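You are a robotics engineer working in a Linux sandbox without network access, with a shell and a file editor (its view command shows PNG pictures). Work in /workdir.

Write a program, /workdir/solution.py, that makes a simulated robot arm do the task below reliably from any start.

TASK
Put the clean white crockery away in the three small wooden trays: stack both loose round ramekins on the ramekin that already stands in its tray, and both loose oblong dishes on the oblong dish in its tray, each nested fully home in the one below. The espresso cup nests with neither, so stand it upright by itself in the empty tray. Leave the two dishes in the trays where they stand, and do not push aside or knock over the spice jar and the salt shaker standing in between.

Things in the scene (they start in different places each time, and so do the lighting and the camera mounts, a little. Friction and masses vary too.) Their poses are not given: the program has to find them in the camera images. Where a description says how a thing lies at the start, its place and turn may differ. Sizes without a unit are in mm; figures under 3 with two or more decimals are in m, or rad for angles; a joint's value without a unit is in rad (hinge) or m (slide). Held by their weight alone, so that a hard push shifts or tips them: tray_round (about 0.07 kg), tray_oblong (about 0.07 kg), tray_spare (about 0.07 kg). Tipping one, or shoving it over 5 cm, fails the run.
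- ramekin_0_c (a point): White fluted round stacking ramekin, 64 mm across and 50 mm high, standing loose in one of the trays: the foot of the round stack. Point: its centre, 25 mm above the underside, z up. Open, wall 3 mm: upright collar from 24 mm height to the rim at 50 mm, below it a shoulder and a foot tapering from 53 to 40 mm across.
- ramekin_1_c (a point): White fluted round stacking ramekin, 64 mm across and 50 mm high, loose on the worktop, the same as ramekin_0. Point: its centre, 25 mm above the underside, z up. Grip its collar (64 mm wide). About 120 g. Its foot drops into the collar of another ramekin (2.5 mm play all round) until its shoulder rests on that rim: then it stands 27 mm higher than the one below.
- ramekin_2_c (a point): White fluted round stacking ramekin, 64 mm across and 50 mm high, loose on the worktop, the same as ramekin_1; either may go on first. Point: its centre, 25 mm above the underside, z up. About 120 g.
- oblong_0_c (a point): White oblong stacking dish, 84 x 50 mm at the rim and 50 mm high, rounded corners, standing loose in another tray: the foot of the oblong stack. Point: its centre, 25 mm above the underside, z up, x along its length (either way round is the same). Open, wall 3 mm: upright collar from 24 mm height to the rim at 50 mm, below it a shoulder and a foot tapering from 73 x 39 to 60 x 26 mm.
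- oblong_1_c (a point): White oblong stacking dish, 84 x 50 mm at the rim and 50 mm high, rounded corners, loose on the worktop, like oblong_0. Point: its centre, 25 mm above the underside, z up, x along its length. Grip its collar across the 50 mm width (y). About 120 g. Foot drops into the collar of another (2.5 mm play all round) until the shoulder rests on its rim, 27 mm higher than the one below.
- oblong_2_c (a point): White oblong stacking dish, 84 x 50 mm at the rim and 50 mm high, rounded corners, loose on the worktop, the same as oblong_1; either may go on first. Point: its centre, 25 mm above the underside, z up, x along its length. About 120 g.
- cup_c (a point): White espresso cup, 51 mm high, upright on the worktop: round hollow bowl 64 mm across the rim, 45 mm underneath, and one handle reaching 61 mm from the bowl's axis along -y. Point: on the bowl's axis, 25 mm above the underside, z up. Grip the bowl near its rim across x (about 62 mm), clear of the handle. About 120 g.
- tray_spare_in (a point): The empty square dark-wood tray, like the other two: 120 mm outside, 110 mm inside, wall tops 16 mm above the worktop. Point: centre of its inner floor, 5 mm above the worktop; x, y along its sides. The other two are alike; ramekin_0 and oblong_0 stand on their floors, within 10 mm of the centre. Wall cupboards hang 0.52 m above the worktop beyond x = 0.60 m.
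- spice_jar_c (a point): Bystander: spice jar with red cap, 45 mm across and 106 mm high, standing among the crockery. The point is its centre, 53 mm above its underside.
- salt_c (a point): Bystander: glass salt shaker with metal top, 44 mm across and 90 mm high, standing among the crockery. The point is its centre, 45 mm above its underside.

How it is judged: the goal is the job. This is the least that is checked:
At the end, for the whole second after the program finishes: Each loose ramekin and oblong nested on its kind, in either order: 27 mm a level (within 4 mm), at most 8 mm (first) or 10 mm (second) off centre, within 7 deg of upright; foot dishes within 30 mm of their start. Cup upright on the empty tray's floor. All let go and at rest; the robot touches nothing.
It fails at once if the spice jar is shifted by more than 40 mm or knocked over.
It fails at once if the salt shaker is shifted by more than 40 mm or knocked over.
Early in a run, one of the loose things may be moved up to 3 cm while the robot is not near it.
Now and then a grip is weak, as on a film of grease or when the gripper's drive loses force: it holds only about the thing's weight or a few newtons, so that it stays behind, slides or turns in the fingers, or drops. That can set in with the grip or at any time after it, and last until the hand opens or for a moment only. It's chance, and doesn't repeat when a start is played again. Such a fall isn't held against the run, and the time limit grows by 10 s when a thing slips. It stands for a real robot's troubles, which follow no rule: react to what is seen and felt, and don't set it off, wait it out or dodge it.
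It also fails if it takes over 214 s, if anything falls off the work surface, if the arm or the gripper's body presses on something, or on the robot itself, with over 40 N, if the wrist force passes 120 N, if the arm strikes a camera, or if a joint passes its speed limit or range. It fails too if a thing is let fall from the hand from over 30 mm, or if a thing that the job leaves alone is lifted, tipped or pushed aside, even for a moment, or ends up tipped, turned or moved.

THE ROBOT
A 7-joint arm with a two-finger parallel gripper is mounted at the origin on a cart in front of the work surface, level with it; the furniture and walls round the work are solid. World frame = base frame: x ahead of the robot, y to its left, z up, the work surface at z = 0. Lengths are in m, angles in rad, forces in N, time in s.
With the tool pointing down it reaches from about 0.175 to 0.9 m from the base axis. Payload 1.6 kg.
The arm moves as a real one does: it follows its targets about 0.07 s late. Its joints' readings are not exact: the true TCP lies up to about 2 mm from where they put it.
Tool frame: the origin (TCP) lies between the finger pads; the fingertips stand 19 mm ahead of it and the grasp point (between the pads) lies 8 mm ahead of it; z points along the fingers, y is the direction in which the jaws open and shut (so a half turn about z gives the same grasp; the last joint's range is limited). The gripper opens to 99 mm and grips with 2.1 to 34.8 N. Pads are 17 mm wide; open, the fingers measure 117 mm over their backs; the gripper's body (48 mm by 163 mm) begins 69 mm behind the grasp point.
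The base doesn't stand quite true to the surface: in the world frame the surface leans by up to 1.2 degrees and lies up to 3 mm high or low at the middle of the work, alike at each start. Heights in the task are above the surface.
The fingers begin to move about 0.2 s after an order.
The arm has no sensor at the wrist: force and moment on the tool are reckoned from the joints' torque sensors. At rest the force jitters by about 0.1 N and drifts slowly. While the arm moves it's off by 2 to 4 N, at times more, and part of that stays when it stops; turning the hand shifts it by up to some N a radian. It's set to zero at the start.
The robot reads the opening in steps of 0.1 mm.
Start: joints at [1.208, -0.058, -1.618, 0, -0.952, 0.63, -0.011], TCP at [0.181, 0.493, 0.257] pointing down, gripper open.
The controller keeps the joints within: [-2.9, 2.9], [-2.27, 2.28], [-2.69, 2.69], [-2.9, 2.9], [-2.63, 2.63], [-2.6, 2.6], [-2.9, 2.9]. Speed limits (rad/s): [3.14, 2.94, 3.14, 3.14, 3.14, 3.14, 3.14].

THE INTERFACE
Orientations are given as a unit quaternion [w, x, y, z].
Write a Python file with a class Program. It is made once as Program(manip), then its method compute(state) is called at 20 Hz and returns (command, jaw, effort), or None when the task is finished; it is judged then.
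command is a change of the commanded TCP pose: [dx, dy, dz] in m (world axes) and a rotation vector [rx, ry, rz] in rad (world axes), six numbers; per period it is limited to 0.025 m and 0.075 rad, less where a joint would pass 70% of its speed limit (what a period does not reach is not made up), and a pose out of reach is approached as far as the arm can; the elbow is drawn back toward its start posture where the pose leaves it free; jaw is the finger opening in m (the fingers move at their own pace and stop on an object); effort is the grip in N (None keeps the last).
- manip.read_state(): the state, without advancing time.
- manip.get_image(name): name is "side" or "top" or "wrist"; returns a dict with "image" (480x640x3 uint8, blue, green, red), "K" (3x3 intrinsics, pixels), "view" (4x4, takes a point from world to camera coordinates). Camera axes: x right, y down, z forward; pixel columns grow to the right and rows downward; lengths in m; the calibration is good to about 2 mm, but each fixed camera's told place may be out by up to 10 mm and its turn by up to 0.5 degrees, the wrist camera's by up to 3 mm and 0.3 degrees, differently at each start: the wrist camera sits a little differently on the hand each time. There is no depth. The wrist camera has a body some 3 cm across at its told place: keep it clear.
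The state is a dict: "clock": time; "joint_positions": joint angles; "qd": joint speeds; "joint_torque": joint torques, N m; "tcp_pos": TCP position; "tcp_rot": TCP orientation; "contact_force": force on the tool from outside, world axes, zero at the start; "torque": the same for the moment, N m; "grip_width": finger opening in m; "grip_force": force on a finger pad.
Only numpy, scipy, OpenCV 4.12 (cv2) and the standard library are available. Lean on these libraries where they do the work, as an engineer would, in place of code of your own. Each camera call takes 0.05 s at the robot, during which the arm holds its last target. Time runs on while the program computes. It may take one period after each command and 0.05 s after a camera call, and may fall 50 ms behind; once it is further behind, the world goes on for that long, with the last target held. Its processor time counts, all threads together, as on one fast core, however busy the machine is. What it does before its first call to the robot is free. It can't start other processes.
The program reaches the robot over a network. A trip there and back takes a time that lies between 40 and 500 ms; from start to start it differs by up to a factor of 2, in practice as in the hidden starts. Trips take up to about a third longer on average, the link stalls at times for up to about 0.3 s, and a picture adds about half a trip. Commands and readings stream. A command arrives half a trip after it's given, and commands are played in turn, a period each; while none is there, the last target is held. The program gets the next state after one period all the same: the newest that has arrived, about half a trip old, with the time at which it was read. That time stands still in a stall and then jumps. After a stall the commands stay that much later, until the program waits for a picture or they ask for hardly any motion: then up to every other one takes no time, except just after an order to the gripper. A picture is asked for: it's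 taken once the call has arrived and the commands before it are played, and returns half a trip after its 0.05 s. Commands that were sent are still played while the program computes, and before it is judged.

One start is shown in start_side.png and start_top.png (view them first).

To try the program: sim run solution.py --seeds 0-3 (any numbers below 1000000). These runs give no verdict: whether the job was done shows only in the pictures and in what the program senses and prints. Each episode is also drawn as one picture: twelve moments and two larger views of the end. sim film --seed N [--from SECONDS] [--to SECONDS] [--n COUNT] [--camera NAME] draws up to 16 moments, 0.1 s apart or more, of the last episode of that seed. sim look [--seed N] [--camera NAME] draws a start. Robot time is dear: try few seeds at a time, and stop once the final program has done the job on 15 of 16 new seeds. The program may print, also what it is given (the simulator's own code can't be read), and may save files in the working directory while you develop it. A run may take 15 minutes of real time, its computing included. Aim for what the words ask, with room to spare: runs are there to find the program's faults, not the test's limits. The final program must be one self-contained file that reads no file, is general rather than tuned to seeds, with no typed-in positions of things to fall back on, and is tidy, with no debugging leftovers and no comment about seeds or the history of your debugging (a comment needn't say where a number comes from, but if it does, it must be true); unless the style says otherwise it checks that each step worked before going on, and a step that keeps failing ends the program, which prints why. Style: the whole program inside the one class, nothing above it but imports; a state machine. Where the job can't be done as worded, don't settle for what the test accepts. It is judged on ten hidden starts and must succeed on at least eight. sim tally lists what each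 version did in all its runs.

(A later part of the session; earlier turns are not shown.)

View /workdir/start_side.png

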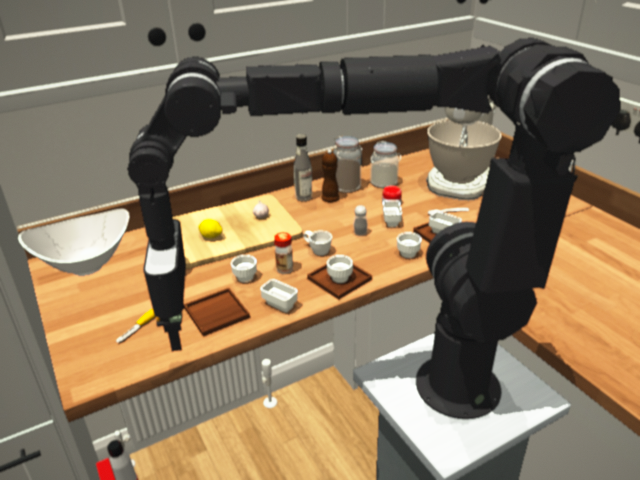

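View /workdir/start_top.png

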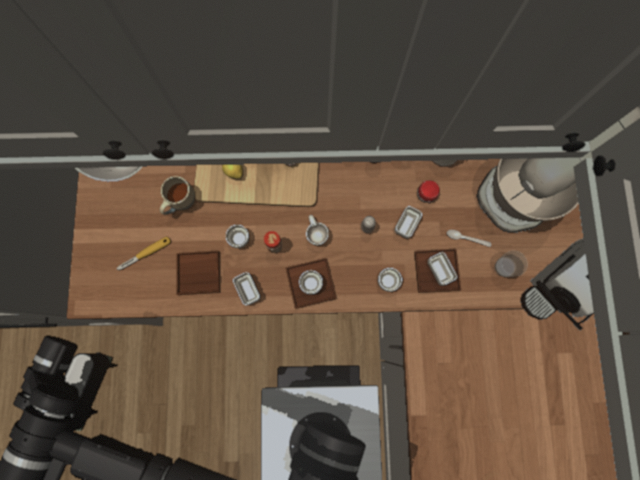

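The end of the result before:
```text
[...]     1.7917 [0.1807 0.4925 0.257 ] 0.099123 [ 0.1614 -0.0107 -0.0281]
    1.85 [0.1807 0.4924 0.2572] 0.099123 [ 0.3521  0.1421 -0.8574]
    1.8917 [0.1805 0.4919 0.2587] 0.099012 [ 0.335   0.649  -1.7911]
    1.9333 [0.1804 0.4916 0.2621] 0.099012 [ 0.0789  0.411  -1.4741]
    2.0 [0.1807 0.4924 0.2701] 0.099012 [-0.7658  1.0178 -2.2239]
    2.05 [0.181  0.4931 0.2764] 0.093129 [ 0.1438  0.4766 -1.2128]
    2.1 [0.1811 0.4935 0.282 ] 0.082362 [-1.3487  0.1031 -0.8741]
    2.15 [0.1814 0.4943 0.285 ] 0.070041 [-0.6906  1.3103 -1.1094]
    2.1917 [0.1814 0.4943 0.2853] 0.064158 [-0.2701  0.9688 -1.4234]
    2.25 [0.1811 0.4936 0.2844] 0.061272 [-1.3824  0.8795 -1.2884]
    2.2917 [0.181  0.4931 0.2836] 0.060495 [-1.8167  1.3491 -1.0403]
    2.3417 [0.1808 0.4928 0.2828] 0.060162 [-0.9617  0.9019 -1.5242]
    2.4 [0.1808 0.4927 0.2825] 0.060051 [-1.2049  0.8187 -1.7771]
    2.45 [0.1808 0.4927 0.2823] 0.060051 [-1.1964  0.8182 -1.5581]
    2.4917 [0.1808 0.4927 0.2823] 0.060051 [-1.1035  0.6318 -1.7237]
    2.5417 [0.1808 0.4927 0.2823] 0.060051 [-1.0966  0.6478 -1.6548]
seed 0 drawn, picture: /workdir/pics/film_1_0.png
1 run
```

```bash
cd /workdir; cat > t0.py <<'E'
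import cv2,numpy as np
rows=[]
for i in range(1,7):
    im=cv2.imread(f'pics/look_{i}.png')[150:330,130:560]
    f=im.astype(np.float32)+1
    r=f[...,0]/f[...,2]
    rows.append(np.hstack([im,cv2.cvtColor(np.clip(r*220,0,255).astype(np.uint8),cv2.COLOR_GRAY2BGR),cv2.cvtColor(im[...,0],cv2.COLOR_GRAY2BGR)]))
    print(np.median(im.reshape(-1,3),0))
cv2.imwrite('m.png',cv2.resize(np.vstack(rows),None,fx=1.4,fy=1.4))
E
python3 t0.py
```

View /workdir/m.png

```text
[ 68.  95. 128.]
[ 76. 103. 138.]
[ 73.  97. 128.]
[ 83. 113. 148.]
[ 80. 109. 147.]
[ 70.  91. 121.]
```

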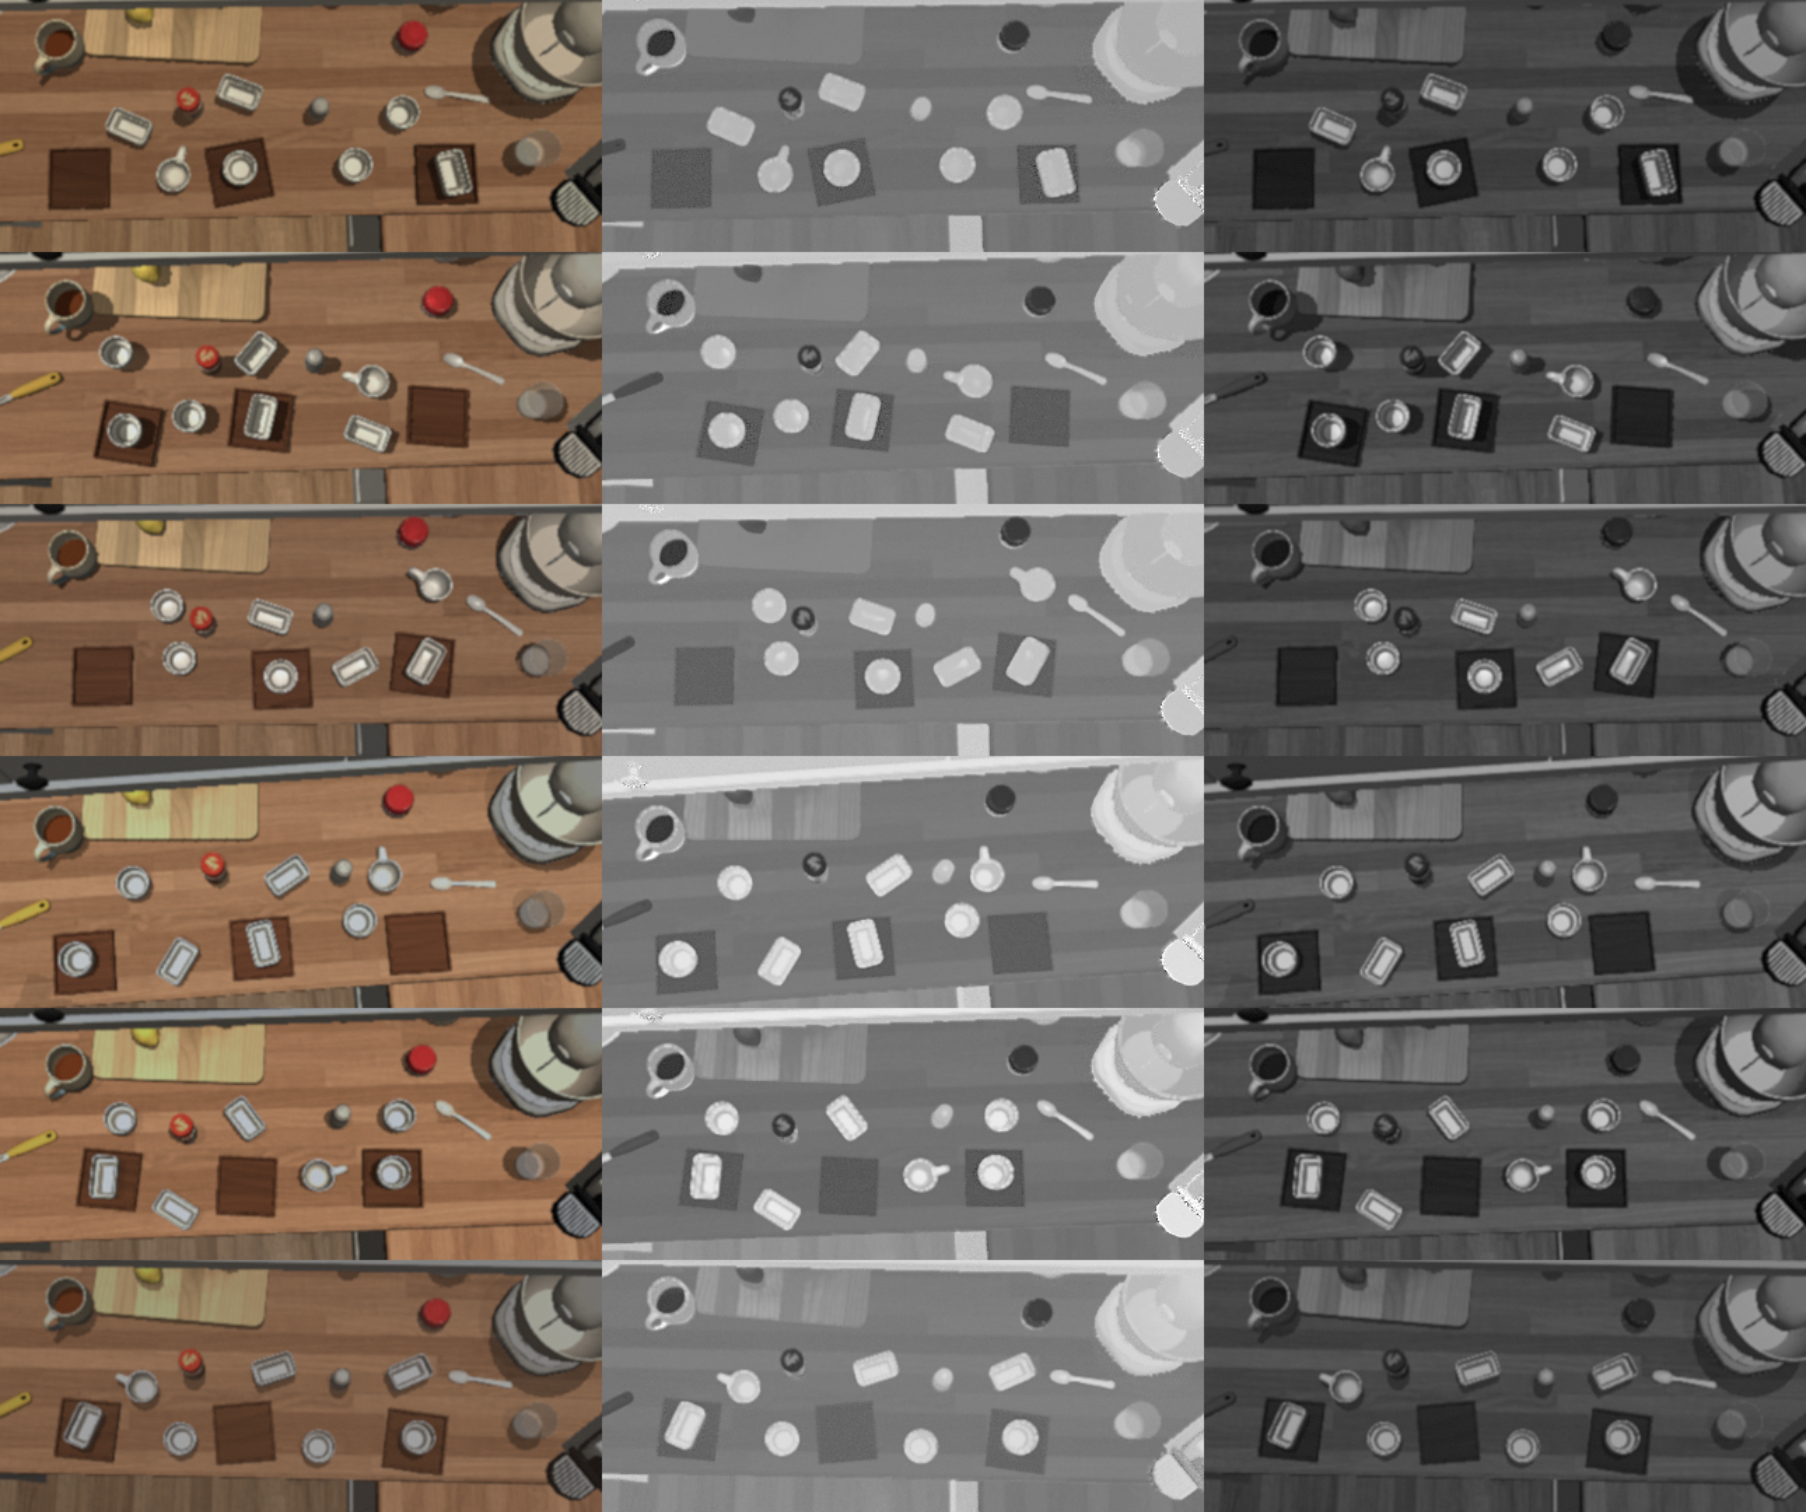

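```bash
cd /workdir; cat > p1.py <<'E'
import numpy as np, cv2, pickle, time
from scipy.spatial.transform import Rotation as R
np.set_printoptions(precision=4,suppress=True,linewidth=150)
def down(yaw): return R.from_euler('z',yaw)*R.from_euler('y',np.pi)
class Program:
    def __init__(s,m):
        s.m=m; s.g=s.run(); s.log=[]; s.ims=[]; s.jaw=0.099; s.eff=20
    def compute(s,st):
        s.st=st
        c=next(s.g,None)
        if c is None: return None
        s.log.append((st,s.p.copy(),s.r.as_quat()))
        return c,s.jaw,s.eff
    def wait(s,n):
        for i in range(n): yield np.zeros(6)
    def move(s,p,r,v=0.25,w=0.9):
        d=np.array(p)-s.p; rv=(r*s.r.inv()).as_rotvec()
        T=max(1.875*np.linalg.norm(d)/v/1.3,1.875*np.linalg.norm(rv)/w/1.3,np.sqrt(5.8*np.linalg.norm(d)/0.8),0.2)
        n=int(np.ceil(T*20)); u=np.linspace(0,1,n+1); u=10*u**3-15*u**4+6*u**5
        for k in np.diff(u):
            s.p=s.p+k*d; s.r=R.from_rotvec(k*rv)*s.r
            yield np.r_[k*d,k*rv]
    def snap(s,n,tag):
        im=s.m.get_image(n); im['st']=s.m.read_state(); im['tag']=tag; im['name']=n; s.ims.append(im); return im
    def run(s):
        s.p=s.st['tcp_pos'].copy(); s.r=R.from_quat(np.roll(s.st['tcp_rot'],-1))
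        im=s.snap('top','top')
        f=im['image'].astype(float)+1; r=f[...,0]/f[...,2]
        n,l,stt,c=cv2.connectedComponentsWithStats((r>1.25*np.median(r[200:300,150:500])).astype(np.uint8))
        V=np.linalg.inv(im['view']); P=[]
        for i in range(1,n):
            d=V[:3,:3]@np.linalg.solve(im['K'],[*c[i],1]); p=V[:3,3]+d*(0.045-V[2,3])/d[2]
            if 120<stt[i,4]<800 and 0.3<p[0]<0.6 and abs(p[1])<0.39: P.append(p); print(p,stt[i,4])
        P.sort(key=lambda p:-p[1])
        for p in P:
            yield from s.move([p[0]-0.065,p[1]+0.015,0.16],down(0))
            yield from s.wait(6)
            im=s.snap('wrist','look')
            st=im['st']; T=np.eye(4);T[:3,:3]=R.from_quat(np.roll(st['tcp_rot'],-1)).as_matrix();T[:3,3]=st['tcp_pos']
            print(st['clock'],st['tcp_pos']-s.p,st['joint_positions'],st['contact_force'],(np.linalg.inv(T)@np.linalg.inv(im['view']))[:3,3])
        p=P[3]
        for yaw in (-1.4,1.4):
            yield from s.move(p*[1,1,0]+[0,0,0.16]-down(yaw).apply([-0.065,0.015,0]),down(yaw))
            yield from s.wait(6)
            s.snap('wrist','yaw')
        s.snap('side','side')
        pickle.dump((s.ims,s.log),open('d/p1_%d.pkl'%(time.time()*1000),'wb'))
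E
sim run p1.py --seeds 2-3; ls d
```

```text
seed 2: ran (23.19 s)
  peaks (forces smoothed over 0.04 s; joint_speed as a share of its limit): {'wrist_N': 0.7, 'joint_speed': 0.53}
  printed:
    [0.5918 0.0201 0.045 ] 609
    [ 0.5737 -0.0977  0.045 ] 204
    [ 0.5292 -0.2067  0.045 ] 551
    [0.4628 0.0135 0.045 ] 646
    [0.4689 0.1565 0.045 ] 495
    [0.4444 0.2845 0.045 ] 523
    [ 0.4233 -0.1958  0.045 ] 638
    2.925 [0.0001 0.0006 0.0006] [ 0.6573 -0.1075 -1.8502 -0.0007 -0.9183  0.4795  0.6571] [-0.8037 -1.1032 -0.5248] [-0.0776  0.0148 -0.1305]
    4.6 [0.0001 0.0003 0.0001] [ 0.3894 -0.2279 -1.9523 -0.0008 -0.9642  0.4525  0.389 ] [ 0.5967 -0.9274  1.5918] [-0.0777  0.0148 -0.1305]
    6.4667 [0.0001 0.0004 0.001 ] [ 0.0561  0.0061 -1.7448 -0.0001 -0.8764  0.5125  0.0559] [-1.0986 -0.764  -0.2757] [-0.0776  0.0148 -0.1308]
    8.15 [ 0.0001  0.0004 -0.0002] [ 0.0578 -0.3405 -2.0385 -0.0001 -1.0121  0.432   0.0577] [-1.1348 -1.4679 -0.0142] [-0.0776  0.0148 -0.1297]
    9.925 [0.0004 0.0003 0.0019] [-0.1721 -0.0281 -1.7757  0.0001 -0.8871  0.5032 -0.1721] [-1.7755 -1.283   0.5073] [-0.0776  0.0148 -0.1306]
    11.7417 [ 0.      0.0006 -0.0003] [-0.4812 -0.3337 -2.0339  0.0004 -1.0087  0.4336 -0.4817] [-1.2718 -1.9044  0.3699] [-0.0775  0.0148 -0.1304]
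    13.3167 [0.0003 0.0006 0.0012] [-0.4025 -0.0613 -1.8078  0.0005 -0.899   0.4938 -0.403 ] [-1.1734 -1.3008 -0.1448] [-0.0776  0.0148 -0.1313]
seed 3: ran (24.06 s)
  peaks (forces smoothed over 0.04 s; joint_speed as a share of its limit): {'wrist_N': 0.75, 'joint_speed': 0.57}
  printed:
    [0.5872 0.1941 0.045 ] 489
    [ 0.5617 -0.0128  0.045 ] 609
    [ 0.5638 -0.1191  0.045 ] 196
    [ 0.4678 -0.3184  0.045 ] 660
    [0.4799 0.1685 0.045 ] 492
    [ 0.459  -0.1793  0.045 ] 618
    [ 0.4419 -0.0315  0.045 ] 503
    3.65 [0.0001 0.0004 0.0006] [ 0.3712  0.0952 -1.6568 -0.0005 -0.8495  0.539   0.3712] [ 0.0667 -2.258  -1.6005] [-0.0775  0.015  -0.1307]
    5.2583 [ 0.0002  0.0003 -0.0001] [ 0.4041 -0.1853 -1.9179 -0.0006 -0.9496  0.4596  0.4043] [-0.369  -0.9525 -2.6094] [-0.0777  0.0147 -0.1296]
    7.2333 [0.0001 0.0005 0.0007] [-0.0064 -0.0739 -1.82   -0.0002 -0.9055  0.4885 -0.0067] [-0.7019 -1.8356 -0.8617] [-0.0776  0.0148 -0.1305]
    8.8833 [-0.      0.0005 -0.0004] [-0.0583 -0.4035 -2.0829  0.     -1.0415  0.422  -0.0585] [-0.0431 -0.8054 -1.8055] [-0.0777  0.0149 -0.13  ]
    10.65 [0.0004 0.0002 0.0021] [-0.2168 -0.0438 -1.79    0.0001 -0.8926  0.4987 -0.2168] [-1.061  -1.6515 -2.3939] [-0.0776  0.0147 -0.1306]
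    12.3083 [-0.      0.0005 -0.0006] [-0.4083 -0.26   -1.979   0.0005 -0.9774  0.4465 -0.4086] [ 0.3662 -1.5914 -1.8678] [-0.0776  0.0148 -0.1305]
    14.0833 [0.0002 0.0004 0.0011] [-0.657  -0.0554 -1.8026  0.0005 -0.8973  0.4953 -0.6573] [-0.3432 -0.6991 -1.428 ] [-0.0776  0.0148 -0.131 ]
seed 2 drawn, picture: /workdir/pics/film_3_2.png
seed 3 drawn, picture: /workdir/pics/film_3_3.png
2 run
p0.pkl
p1_1799218921173.pkl
p1_1799218921820.pkl
```

```bash
cd /workdir; cat > t1.py <<'E'
import cv2,numpy as np,pickle,glob
f=sorted(glob.glob('d/p1_*'))
for k,fn in enumerate(f):
    ims,log=pickle.load(open(fn,'rb'))
    a=[i['image'] for i in ims[1:10]]
    cv2.imwrite(f'm{k}.png',np.vstack([np.hstack(a[j:j+3]) for j in (0,3,6)]))
E
python3 t1.py
```

View /workdir/m0.png

View /workdir/pics/film_3_3.png

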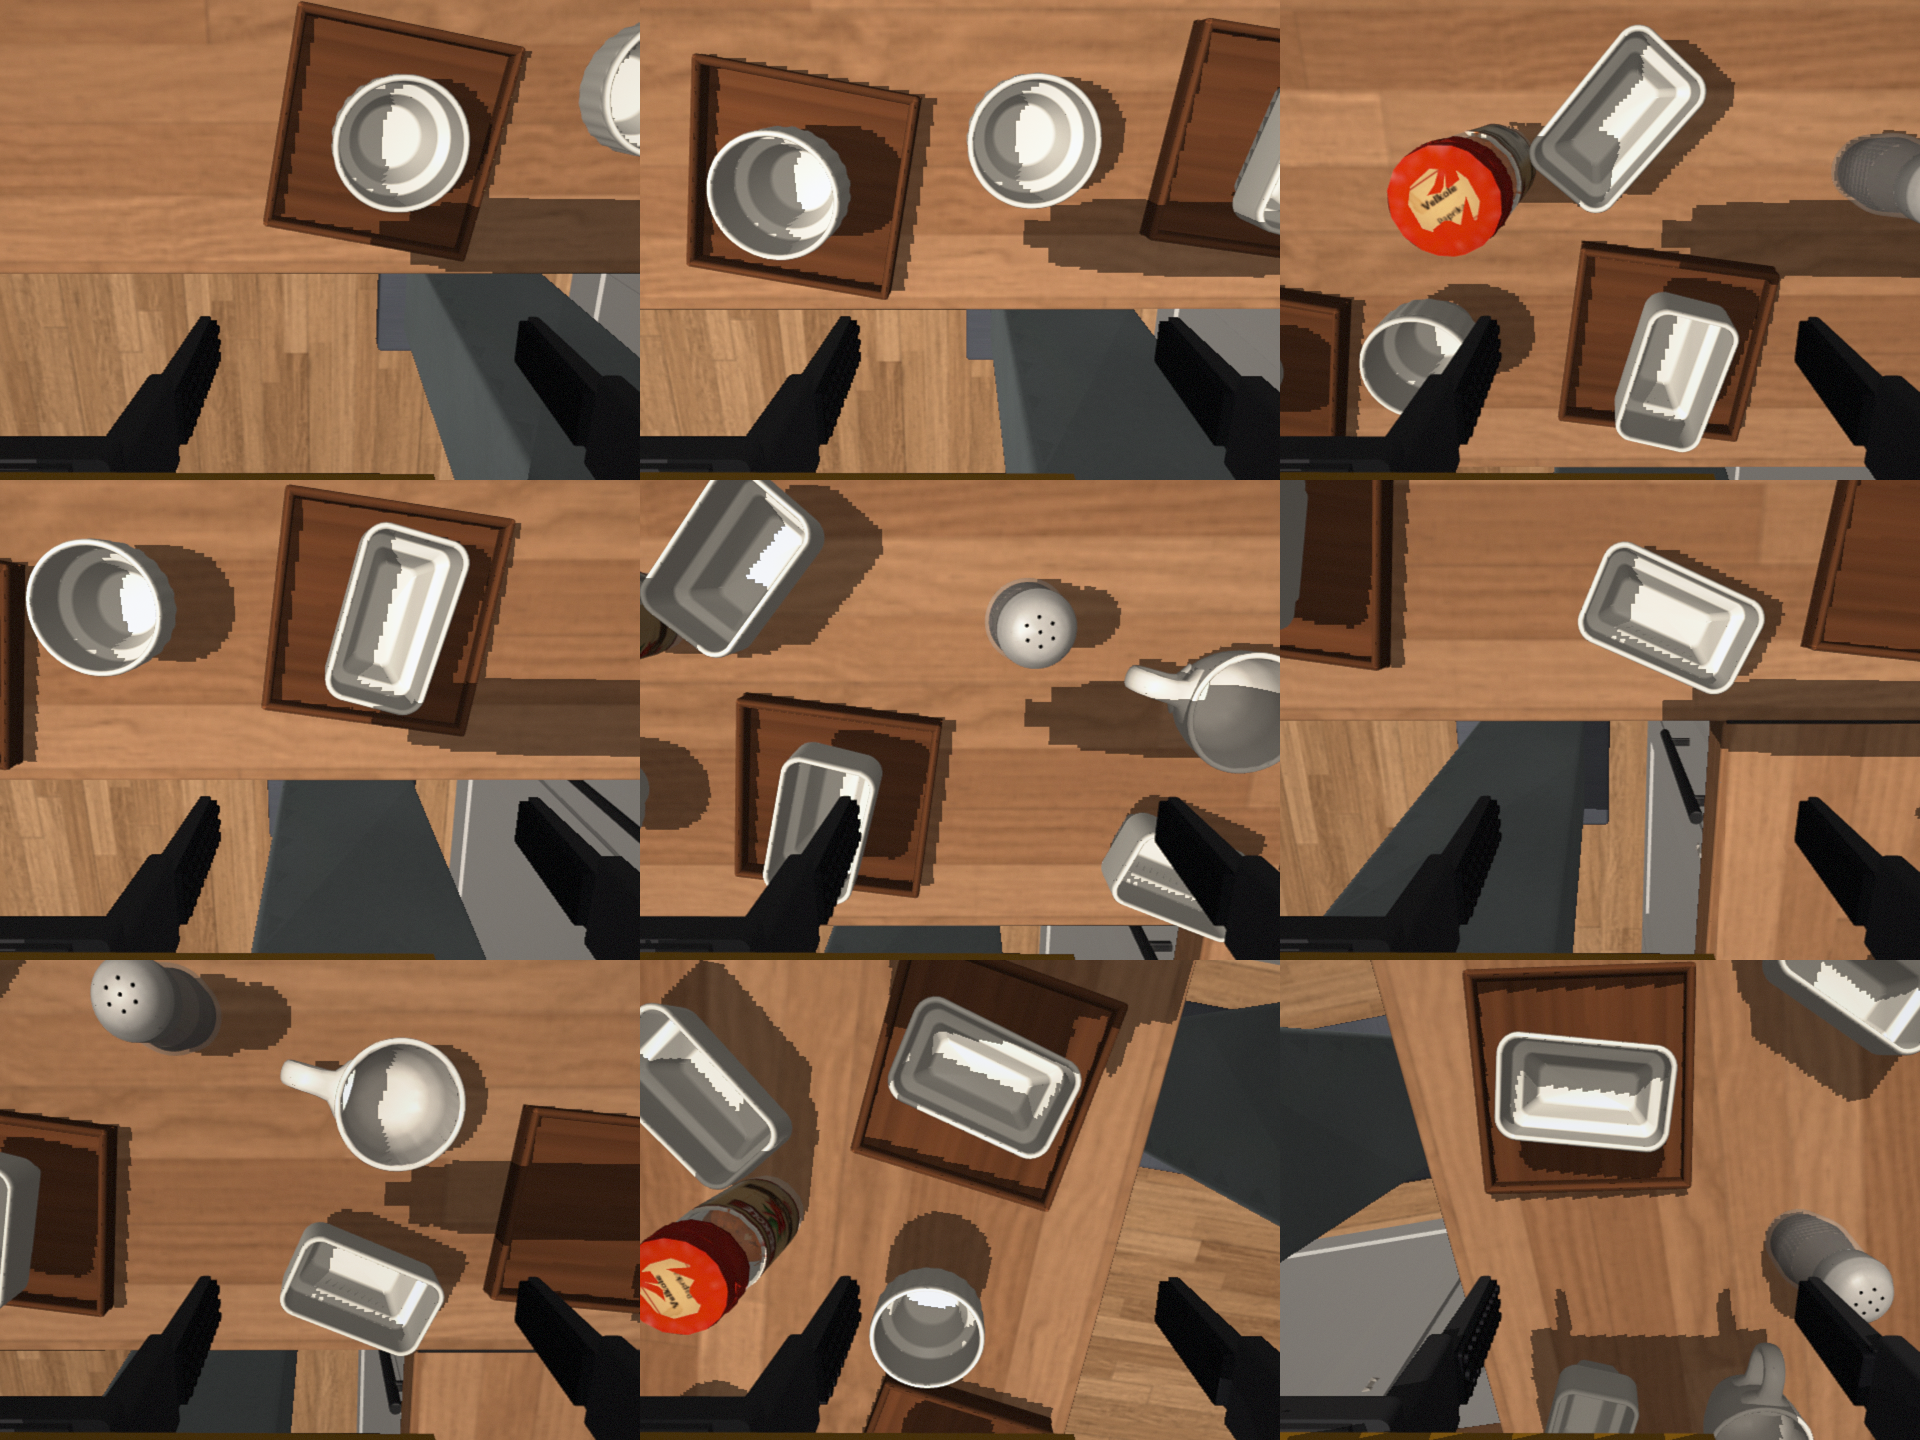

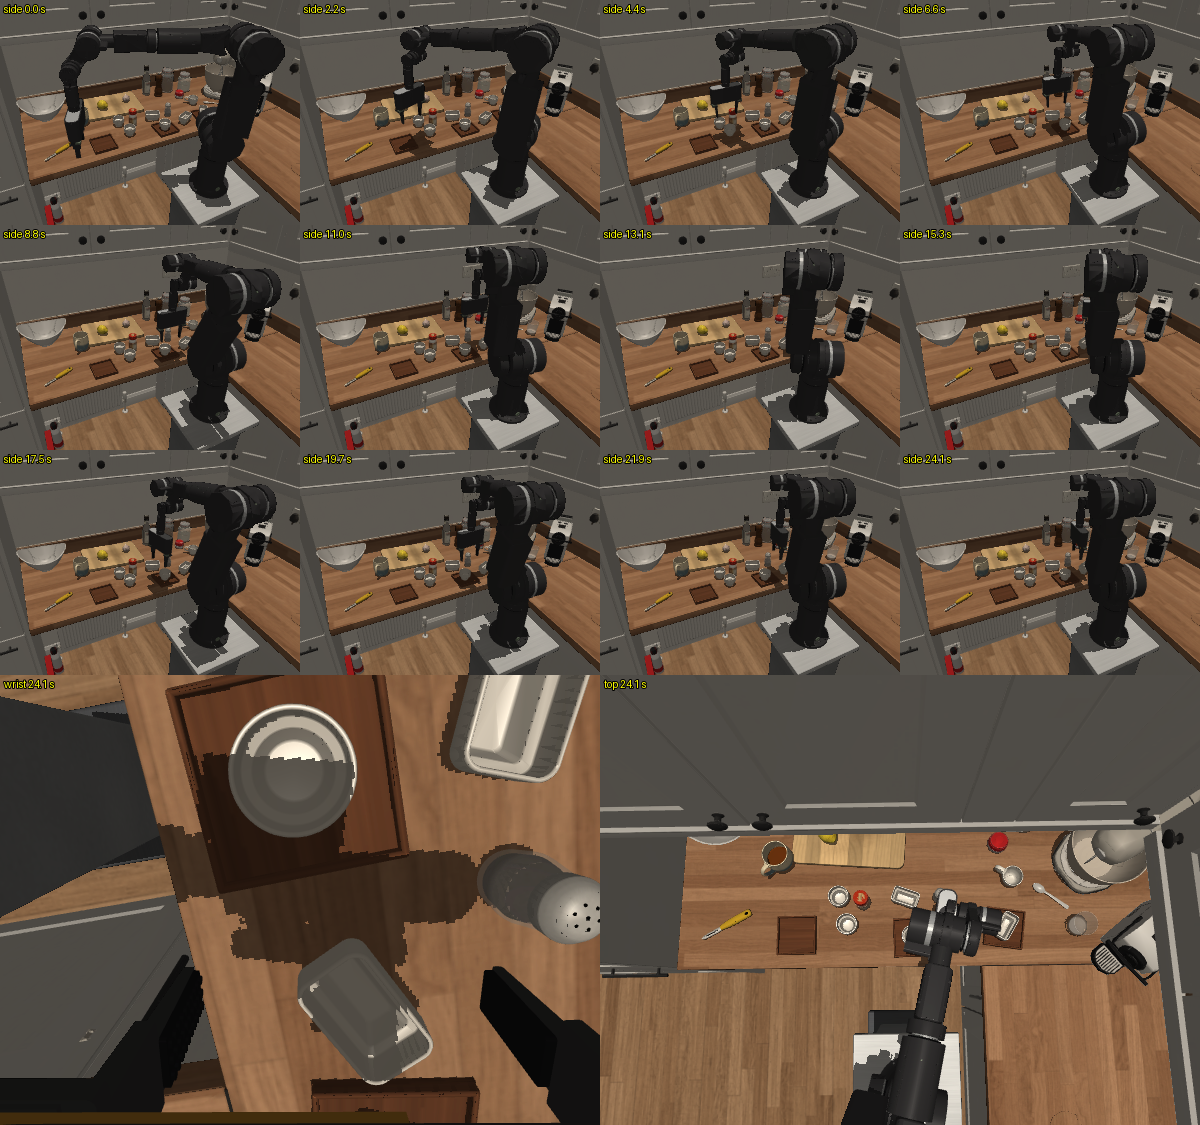

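```bash
cd /workdir; cat > t2.py <<'E'
import cv2,numpy as np,pickle,glob
np.set_printoptions(precision=4,suppress=True,linewidth=150)
A=[];b=[]
for fn in sorted(glob.glob('d/p1_*')):
    ims,log=pickle.load(open(fn,'rb'))
    for st,p,q in log:
        j=st['joint_positions']; t=st['tcp_pos']
        a2=j[1];a3=a2-j[2];a5=a3-j[4]
        r=t[0]*np.cos(j[0])+t[1]*np.sin(j[0])
        A.append([0,np.sin(a2),np.sin(a3),np.sin(a5),np.cos(a2),np.cos(a3),np.cos(a5)]);b.append(r)
        A.append([1,np.cos(a2),np.cos(a3),np.cos(a5),-np.sin(a2),-np.sin(a3),-np.sin(a5)]);b.append(t[2])
A=np.array(A);b=np.array(b);x,*_=np.linalg.lstsq(A,b,rcond=None);print(x,np.std(A@x-b))
for st,p,q in log[20:75]: print(st['clock'],p,st['tcp_pos'],st['contact_force'])
E
python3 t2.py
```

View /workdir/m1.png

```text
[ 0.0121  0.3529  0.4654  0.1502 -0.0011 -0.0149  0.0089] 0.00024043463669822911
1.2667 [0.2869 0.4044 0.2269] [0.2188 0.4614 0.2468] [-0.1255  0.6584 -0.8541]
1.325 [0.2982 0.395  0.2237] [0.2275 0.4542 0.2444] [-0.1274 -0.2424 -0.642 ]
1.3833 [0.3097 0.3855 0.2204] [0.237  0.4462 0.2417] [ 0.2233 -1.2454 -0.7748]
1.4333 [0.3215 0.3757 0.217 ] [0.2458 0.4389 0.2393] [-0.388  -0.7802 -1.0689]
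1.4833 [0.3334 0.3658 0.2137] [0.2552 0.4311 0.2366] [ 0.3355 -0.6382 -2.352 ]
1.525 [0.3454 0.3558 0.2102] [0.2634 0.4242 0.2343] [ 0.0075 -1.3738 -1.0575]
1.575 [0.3575 0.3458 0.2068] [0.2736 0.4155 0.2314] [-1.4125  0.1105 -1.1402]
1.625 [0.3696 0.3358 0.2034] [0.2842 0.4063 0.2284] [-0.6888 -0.9137 -2.2633]
1.675 [0.3815 0.3259 0.2   ] [0.2953 0.3969 0.2252] [-1.2218 -0.4152 -1.0408]
1.7167 [0.3933 0.3161 0.1966] [0.3048 0.389  0.2226] [-0.8691 -0.5357 -0.7982]
1.7667 [0.4048 0.3065 0.1934] [0.3165 0.3793 0.2194] [ 0.7418 -1.1429 -0.9662]
1.8333 [0.416  0.2972 0.1902] [0.3323 0.3661 0.2152] [-0.3148 -0.9291 -1.6812]
1.8833 [0.4269 0.2882 0.1871] [0.3444 0.3561 0.2119] [-0.9308 -1.572  -2.3591]
1.925 [0.4374 0.2795 0.1841] [0.3544 0.3478 0.2091] [ 0.0392 -0.9413 -1.0644]
1.975 [0.4473 0.2712 0.1813] [0.3665 0.3377 0.2056] [ 0.3797 -1.5401 -1.4154]
2.0333 [0.4568 0.2634 0.1786] [0.3803 0.326  0.2014] [ 0.2821 -1.0007 -2.0143]
2.075 [0.4657 0.256  0.1761] [0.3899 0.3176 0.1982] [ 0.317  -0.2528 -1.6715]
2.125 [0.474  0.2492 0.1737] [0.4013 0.3079 0.1947] [-0.3352 -1.7163 -1.9082]
2.175 [0.4816 0.2428 0.1715] [0.4126 0.2985 0.1914] [-0.9761 -1.1687 -1.9993]
2.2333 [0.4885 0.237  0.1696] [0.4254 0.2879 0.1877] [-1.1625 -0.0935 -0.7919]
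2.275 [0.4948 0.2318 0.1678] [0.4341 0.2806 0.1852] [-0.1776 -2.2759 -1.4374]
2.325 [0.5004 0.2272 0.1662] [0.4442 0.2722 0.1822] [ 0.2516 -1.546  -2.1662]
2.3833 [0.5053 0.2231 0.1648] [0.4554 0.2629 0.179 ] [ 0.4608 -2.2538 -0.8008]
2.4333 [0.5095 0.2197 0.1636] [0.4643 0.2555 0.1763] [ 0.5326 -1.5609 -1.6047]
2.475 [0.513  0.2168 0.1626] [0.4713 0.2497 0.1743] [-0.196  -2.4363 -1.9929]
2.525 [0.5158 0.2144 0.1618] [0.4792 0.2433 0.172 ] [-0.159  -2.0311 -0.6166]
2.575 [0.5181 0.2125 0.1612] [0.4864 0.2374 0.1699] [ 0.036  -0.8429 -1.5324]
2.6333 [0.5197 0.2111 0.1607] [0.4939 0.2312 0.1677] [-0.6323 -2.3552 -0.9153]
2.675 [0.5209 0.2102 0.1604] [0.4988 0.2274 0.1664] [-1.1478 -1.9036 -2.6593]
2.725 [0.5217 0.2096 0.1602] [0.504  0.2235 0.1651] [ 0.6167 -2.4958 -1.8261]
2.775 [0.522  0.2092 0.16  ] [0.5084 0.2201 0.164 ] [ 1.0999 -1.8063 -0.7842]
2.825 [0.5222 0.2091 0.16  ] [0.5121 0.2173 0.163 ] [ 0.2989 -1.9531 -1.1927]
2.8833 [0.5222 0.2091 0.16  ] [0.5156 0.2146 0.1621] [ 0.3311 -3.0834 -0.2883]
2.925 [0.5222 0.2091 0.16  ] [0.5176 0.2131 0.1616] [ 0.0669 -2.1288 -2.0101]
2.9833 [0.5222 0.2091 0.16  ] [0.5196 0.2116 0.1611] [ 0.5715 -1.9174 -2.1334]
3.0333 [0.5222 0.2091 0.16  ] [0.5208 0.2107 0.1608] [ 0.9007 -1.6298 -2.4425]
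3.0667 [0.5222 0.2091 0.16  ] [0.5213 0.2103 0.1607] [ 0.2978 -1.3348 -1.8186]
3.1333 [0.5222 0.2091 0.16  ] [0.522  0.2098 0.1606] [ 0.5064 -2.3203 -1.7514]
3.175 [0.5222 0.2091 0.16  ] [0.5221 0.2097 0.1607] [ 0.5801 -1.99   -1.5988]
3.225 [0.5221 0.2091 0.16  ] [0.5222 0.2097 0.1607] [ 0.5705 -2.1453 -1.5216]
3.7 [0.521  0.2088 0.16  ] [0.5223 0.2095 0.1605] [-0.17   -2.3037 -1.8379]
3.75 [0.5184 0.2082 0.16  ] [0.5223 0.2095 0.1605] [-0.0809 -1.9311 -1.7842]
3.7917 [0.514  0.2071 0.16  ] [0.5223 0.2095 0.1605] [-0.0492 -2.0837 -1.7599]
3.8417 [0.5077 0.2056 0.16  ] [0.5223 0.2095 0.1605] [-0.1661 -1.9747 -1.7571]
3.9 [0.4997 0.2037 0.16  ] [0.5223 0.2095 0.1605] [-0.135  -1.9792 -1.756 ]
3.9417 [0.4902 0.2014 0.16  ] [0.5224 0.2094 0.1605] [-0.1663 -1.9157 -1.7743]
3.9917 [0.4796 0.1989 0.16  ] [0.5223 0.2094 0.1605] [ 0.1751 -1.9494 -1.8088]
4.05 [0.4686 0.1963 0.16  ] [0.5217 0.2092 0.1604] [-0.032  -1.7999 -1.64  ]
4.0917 [0.4575 0.1936 0.16  ] [0.52   0.2086 0.1601] [-0.5044 -1.9665 -0.2198]
4.1417 [0.4469 0.1911 0.16  ] [0.5157 0.2073 0.1595] [ 0.9431 -1.7271 -1.8755]
4.2 [0.4374 0.1888 0.16  ] [0.508  0.2053 0.159 ] [ 0.5737 -0.8321 -0.9744]
4.25 [0.4294 0.1869 0.16  ] [0.4995 0.2032 0.1588] [ 1.06   -1.4031 -1.4765]
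4.2833 [0.4231 0.1854 0.16  ] [0.4931 0.2017 0.1589] [-0.2314 -1.9254 -1.0184]
4.35 [0.4187 0.1844 0.16  ] [0.4791 0.1984 0.1594] [-0.1225 -2.0166 -1.1987]
4.3833 [0.4161 0.1838 0.16  ] [0.4716 0.1966 0.1596] [-1.0072 -2.6678 -1.3156]
```

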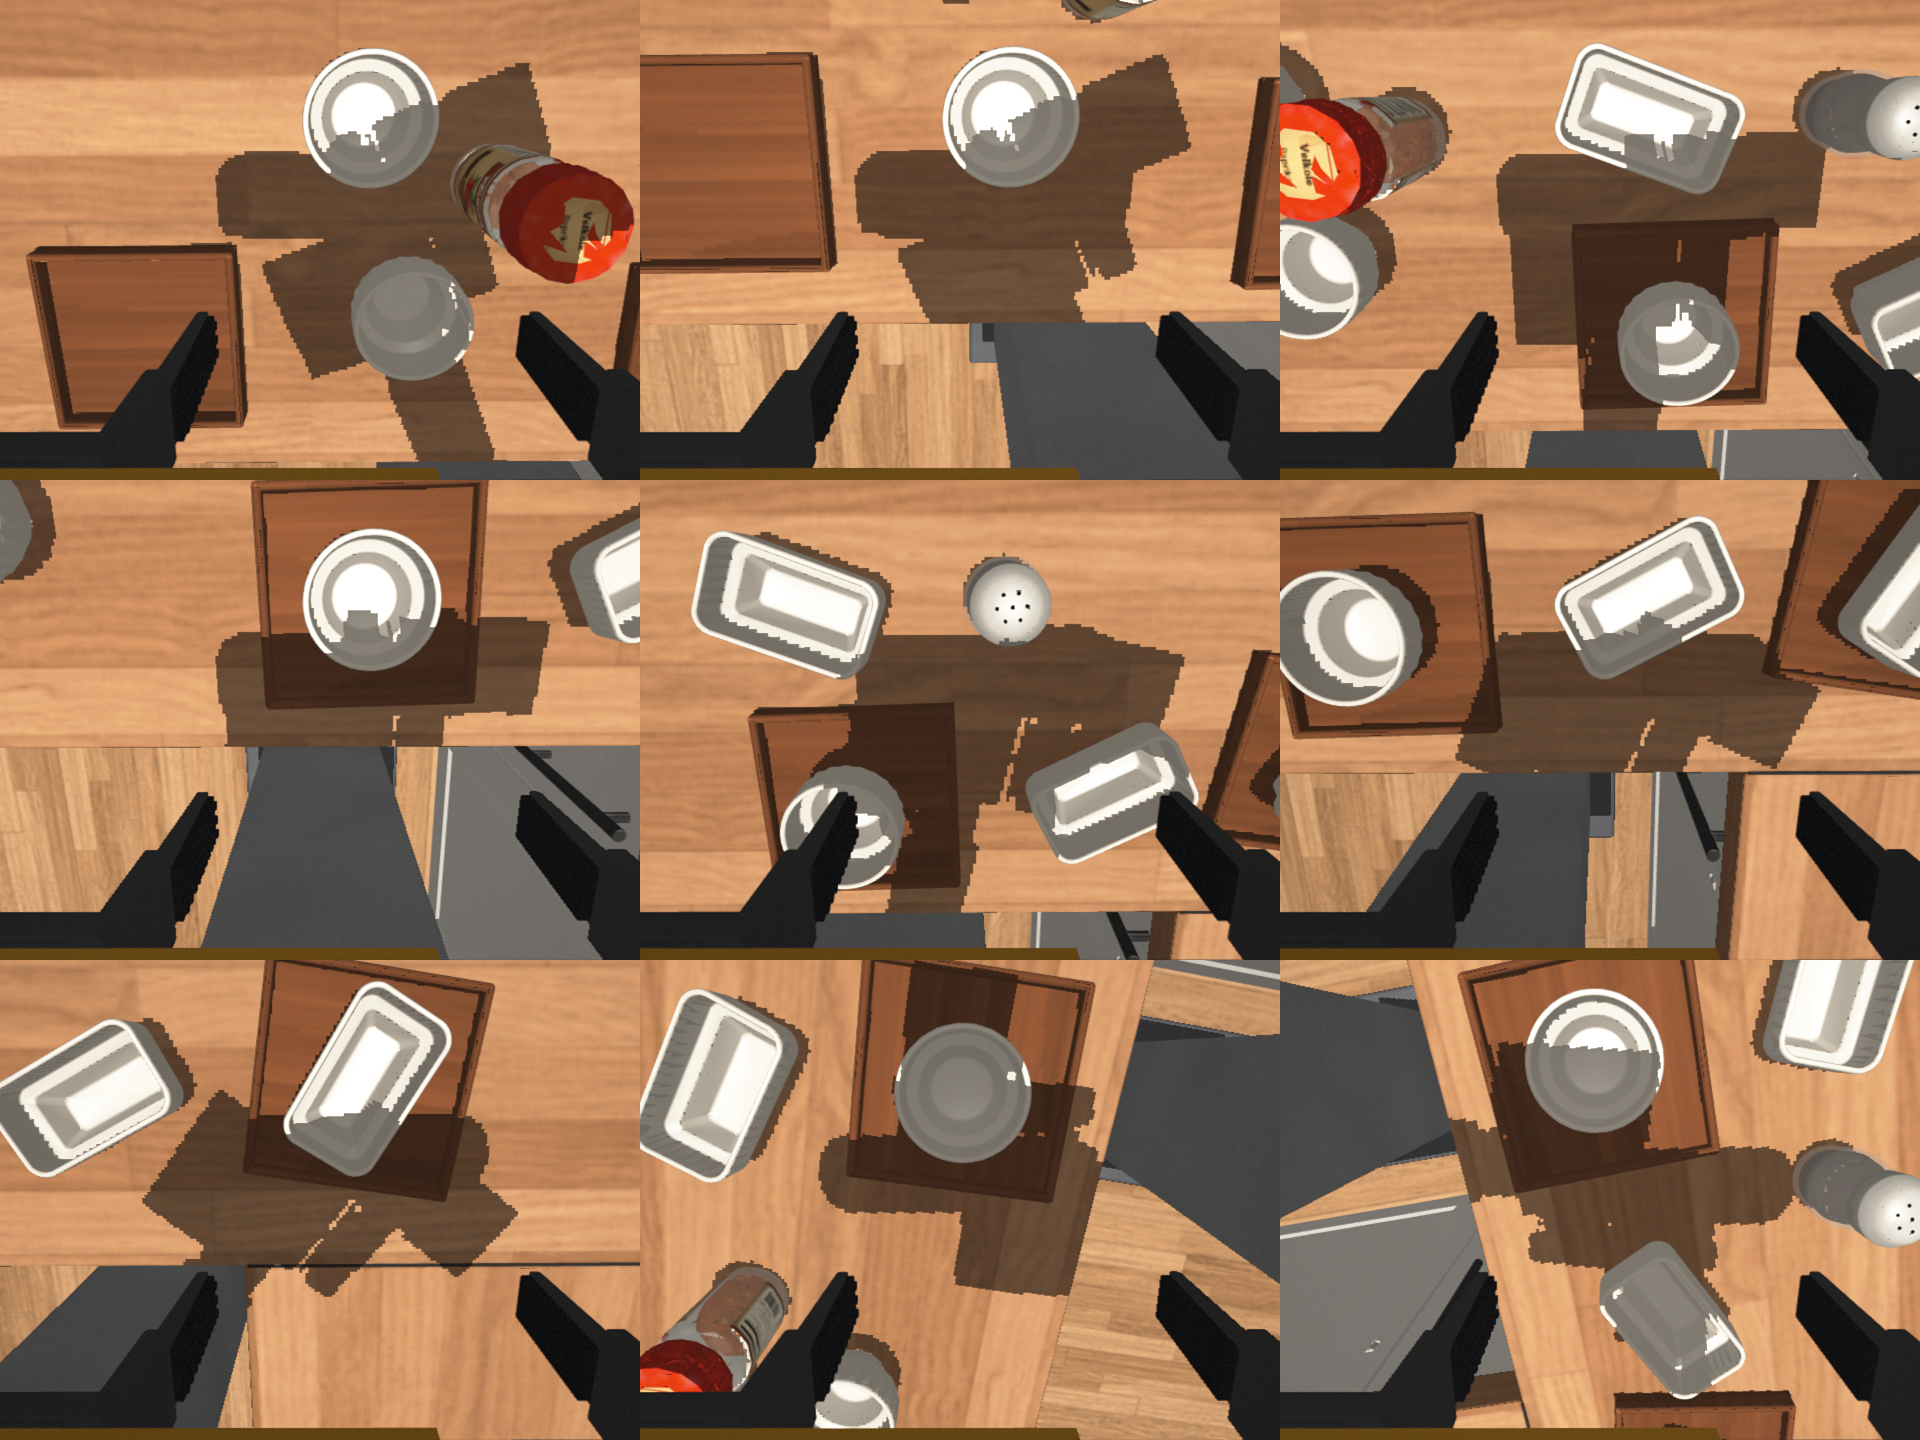

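```bash
cd /workdir; cat > t3.py <<'E'
import cv2,numpy as np,pickle,glob
from scipy.spatial.transform import Rotation as R
from scipy.optimize import least_squares
from scipy.ndimage import map_coordinates
np.set_printoptions(precision=4,suppress=True,linewidth=150)
def ring(a,b,r,z,n=96):
    t=(np.arange(n)+.5)*2*np.pi/n
    return np.c_[np.sign(np.cos(t))*(a-r)+r*np.cos(t),np.sign(np.sin(t))*(b-r)+r*np.sin(t),np.full(n,z)]
def proj(im,P):
    c=P@im['view'][:3,:3].T+im['view'][:3,3]; u=c@im['K'].T; return u[:,:2]/u[:,2:]
def back(im,uv,z):
    V=np.linalg.inv(im['view']); d=V[:3,:3]@np.linalg.solve(im['K'],[*uv,1]); return V[:3,3]+d*(z-V[2,3])/d[2]
def edges(im,P,reach):
    h=cv2.convexHull(proj(im,P).astype(np.float32))[:,0].astype(float)
    h=np.vstack([h,h[:1]]); s=np.r_[0,np.cumsum(np.linalg.norm(np.diff(h,axis=0),axis=1))]
    u=np.linspace(0,s[-1],120,endpoint=False); p=np.c_[np.interp(u,s,h[:,0]),np.interp(u,s,h[:,1])]
    t=np.roll(p,-1,0)-np.roll(p,1,0); n=np.c_[t[:,1],-t[:,0]]; n/=np.linalg.norm(n,axis=1)[:,None]
    n*=np.sign(np.sum(n*(p-p.mean(0))))
    d=np.arange(-reach-3,reach+3.1,.5); q=p[:,None]+d[None,:,None]*n[:,None]
    c=cv2.remap(im['image'].astype(np.float32),q[...,0].astype(np.float32),q[...,1].astype(np.float32),cv2.INTER_LINEAR)
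    w=c[...,0]>0.7*c[...,2]; g=c[...,0]-0.48*c[...,2]
    E=[];N=[]
    for i in range(len(p)):
        k=np.flatnonzero(w[i,5:-6]&~w[i,6:-5]&w[i,:-11]&~w[i,11:])+5
        if not len(k): continue
        k=k[np.argmin(abs(d[k]))]; a=g[i,k-4:k+6]
        f=np.clip((a-a[-1])/(a[0]-a[-1]),0,1)
        E.append(p[i]+n[i]*(d[k-4]+.5*(f.sum()-.5)));N.append(n[i])
    return np.array(E),np.array(N)
def model(kind,rc=.012):
    if kind=='o': return np.vstack([ring(.042,.025,rc,0),ring(.042,.025,rc,-.026)])
    if kind=='r': return np.vstack([ring(.032,.032,.032,0),ring(.032,.032,.032,-.026)])
    return np.vstack([ring(.032,.032,.032,0),ring(.0225,.0225,.0225,-.051)])
def fit(im,kind,x,rc=.012):
    M=model(kind,rc); pl=lambda x:R.from_euler('z',x[3]).apply(M)+x[:3]
    for reach in (25,12,5,3):
        E,N=edges(im,pl(x),reach)
        f=lambda x:np.r_[np.sum(E*N,1)-(proj(im,pl(x))@N.T).max(0),0.01*x[3]]
        r=least_squares(f,x,loss='cauchy',f_scale=reach/6,x_scale=[.001,.001,.001,.03]);x=r.x
    return x,len(E),np.median(abs(r.fun))
if __name__=='__main__':
  for fn,ks in zip(sorted(glob.glob('d/p1_*')),('rroo-ocoo','rror-oorr')):
    ims,log=pickle.load(open(fn,'rb'))
    for im,k in zip(ims[1:10],ks):
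        if k=='-':continue
        f=im['image'].astype(float);m=((f[...,0]>.7*f[...,2])&(f[...,2]>50)).astype(np.uint8)
        m=cv2.morphologyEx(m,cv2.MORPH_OPEN,np.ones((41,41)))
        n,l,st,c=cv2.connectedComponentsWithStats(m); i=1+np.argmin(np.linalg.norm(c[1:]-[350,130],axis=1))
        pts=np.argwhere(l==i)[::20,::-1]; W=np.array([back(im,u,.05) for u in pts]); e=np.linalg.eigh(np.cov(W[:,:2].T))[1][:,1]
        x0=np.r_[W.mean(0),np.arctan2(e[1],e[0])]
        for rc in ((.008,.01,.011,.012,.014) if k=='o' else (0,)): print(k,rc,*fit(im,k,x0,rc))
    print()
  P=pickle.load(open('d/p0.pkl','rb'))
  for z in np.arange(.45,.58,.02): print(z,proj(P['side'],np.array([[.181,.493,z]])))
  def tri(a,b):
    return least_squares(lambda x:np.r_[proj(P['side'],x[None])[0]-a,proj(P['top'],x[None])[0]-b],[.5,0,.3]).x
  print('knob',tri((157,37),(114,150)),tri((197,32),(162,149)))
  print('redjar',tri((392,191),(429,190)),'spice',tri((283,238),(272,240)),'salt',tri((361,209),(369,223)))
  print(back(P['top'],(320,158),.52),back(P['top'],(320,314),0),back(P['top'],(320,163),0))
E
python3 t3.py
```

```text
r 0 [0.4327 0.2779 0.0557 1.3451] 120 0.12898851101107311
r 0 [0.4578 0.1518 0.0493 1.1954] 120 0.13063273234934059
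o 0.008 [0.59   0.0437 0.048  2.4285] 117 0.21269554283162506
o 0.01 [0.5899 0.0437 0.0481 2.4231] 117 0.17993568726678433
o 0.011 [0.59   0.0437 0.0488 2.4224] 117 0.16558855027943764
o 0.012 [0.59   0.0438 0.0498 2.4223] 117 0.42328457748662984
o 0.014 [0.5902 0.0437 0.0501 2.4223] 117 0.5666285434316052
o 0.008 [0.4513 0.0093 0.052  2.8942] 120 0.43836072732625553
o 0.01 [0.4513 0.0094 0.0522 2.8805] 120 0.1858462859413521
o 0.011 [0.4514 0.0095 0.053  2.8881] 120 0.27733860507208874
o 0.012 [0.4515 0.0096 0.0537 2.8951] 120 0.5099682410340236
o 0.014 [0.4516 0.0098 0.0546 2.8963] 117 0.7752556121731615
o 0.008 [ 0.4126 -0.1988  0.0451  1.1628] 120 0.2545527968912893
o 0.01 [ 0.4126 -0.1988  0.045   1.161 ] 120 0.18622908169264463
o 0.011 [ 0.4126 -0.1987  0.0459  1.1624] 120 0.18420273892104433
o 0.012 [ 0.4127 -0.1986  0.0466  1.1625] 120 0.3476982915756679
o 0.014 [ 0.4129 -0.1983  0.0485  1.1625] 120 0.880647140617782
c 0 [ 0.5166 -0.2141  0.048   1.3391] 107 0.3243994712378466
o 0.008 [0.4523 0.0126 0.0529 2.886 ] 120 0.1905290000122477
o 0.01 [0.4523 0.0126 0.0528 2.8774] 120 0.13206451193400426
o 0.011 [0.4523 0.0126 0.0535 2.8789] 120 0.08056141645687376
o 0.012 [0.4524 0.0125 0.0544 2.8794] 120 0.2848220299725881
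o 0.014 [0.4524 0.0125 0.0546 2.8794] 120 0.37653215168336374
o 0.008 [0.4538 0.0089 0.0518 2.881 ] 120 0.19914145468467837
o 0.01 [0.4538 0.0089 0.0517 2.8825] 120 0.20327988916618978
o 0.011 [0.4539 0.0089 0.0525 2.8897] 120 0.3250443070064648
o 0.012 [0.4539 0.009  0.0533 2.8902] 120 0.43383516459726934
o 0.014 [0.4539 0.009  0.053  2.8902] 118 0.39196878481391195

r 0 [0.5867 0.2017 0.052  2.2692] 120 0.0820819989572783
r 0 [0.4797 0.1755 0.0511 2.1311] 120 0.09201068499618259
o 0.008 [ 0.5606 -0.0051  0.0491  1.2188] 120 0.1883766700751437
o 0.01 [ 0.5606 -0.0051  0.049   1.2216] 120 0.12986478994656636
o 0.011 [ 0.5606 -0.0051  0.0496  1.2221] 120 0.1544225962182253
o 0.012 [ 0.5607 -0.0051  0.0497  1.2221] 120 0.21738269373954466
o 0.014 [ 0.5607 -0.005   0.0502  1.2221] 120 0.3145395821710366
r 0 [ 0.4404 -0.0241  0.0545  0.9292] 120 0.07592352406589953
o 0.008 [ 0.4578 -0.1713  0.0466  2.0542] 120 0.21700144286376144
o 0.01 [ 0.4578 -0.1713  0.0469  2.0526] 120 0.13936269956082015
o 0.011 [ 0.4578 -0.1712  0.0477  2.0479] 120 0.11567144373159977
o 0.012 [ 0.4579 -0.1711  0.0484  2.0478] 120 0.27381335417715036
o 0.014 [ 0.4579 -0.1711  0.0488  2.0477] 120 0.4486895433077507
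o 0.008 [ 0.4661 -0.3089  0.0515  2.6   ] 120 0.17993758061180642
o 0.01 [ 0.4661 -0.3089  0.0518  2.5995] 120 0.126299089563501
o 0.011 [ 0.4661 -0.3088  0.0523  2.6002] 120 0.15426789207583624
o 0.012 [ 0.4661 -0.3088  0.0529  2.6066] 120 0.3578074104129314
o 0.014 [ 0.4662 -0.3087  0.054   2.6088] 120 0.618867081229439
r 0 [ 0.4404 -0.0242  0.0557  0.9337] 120 0.11184817837829542
r 0 [ 0.44   -0.0233  0.0544  2.196 ] 120 0.06320495483484478

0.45 [[140.2296 207.5984]]
0.47000000000000003 [[137.6388 195.6739]]
0.49000000000000005 [[134.9835 183.4522]]
0.51 [[132.2611 170.922 ]]
0.53 [[129.469  158.0714]]
0.55 [[126.6047 144.888 ]]
0.5700000000000001 [[123.6652 131.3587]]
knob [0.5954 0.345  0.6061] [0.5967 0.2643 0.605 ]
redjar [ 0.6916 -0.3122  0.0346] spice [0.5386 0.1254 0.0887] salt [ 0.5878 -0.1361  0.0721]
[0.6177 0.0111 0.52  ] [0.3545 0.0105 0.    ] [0.7942 0.0097 0.    ]
```

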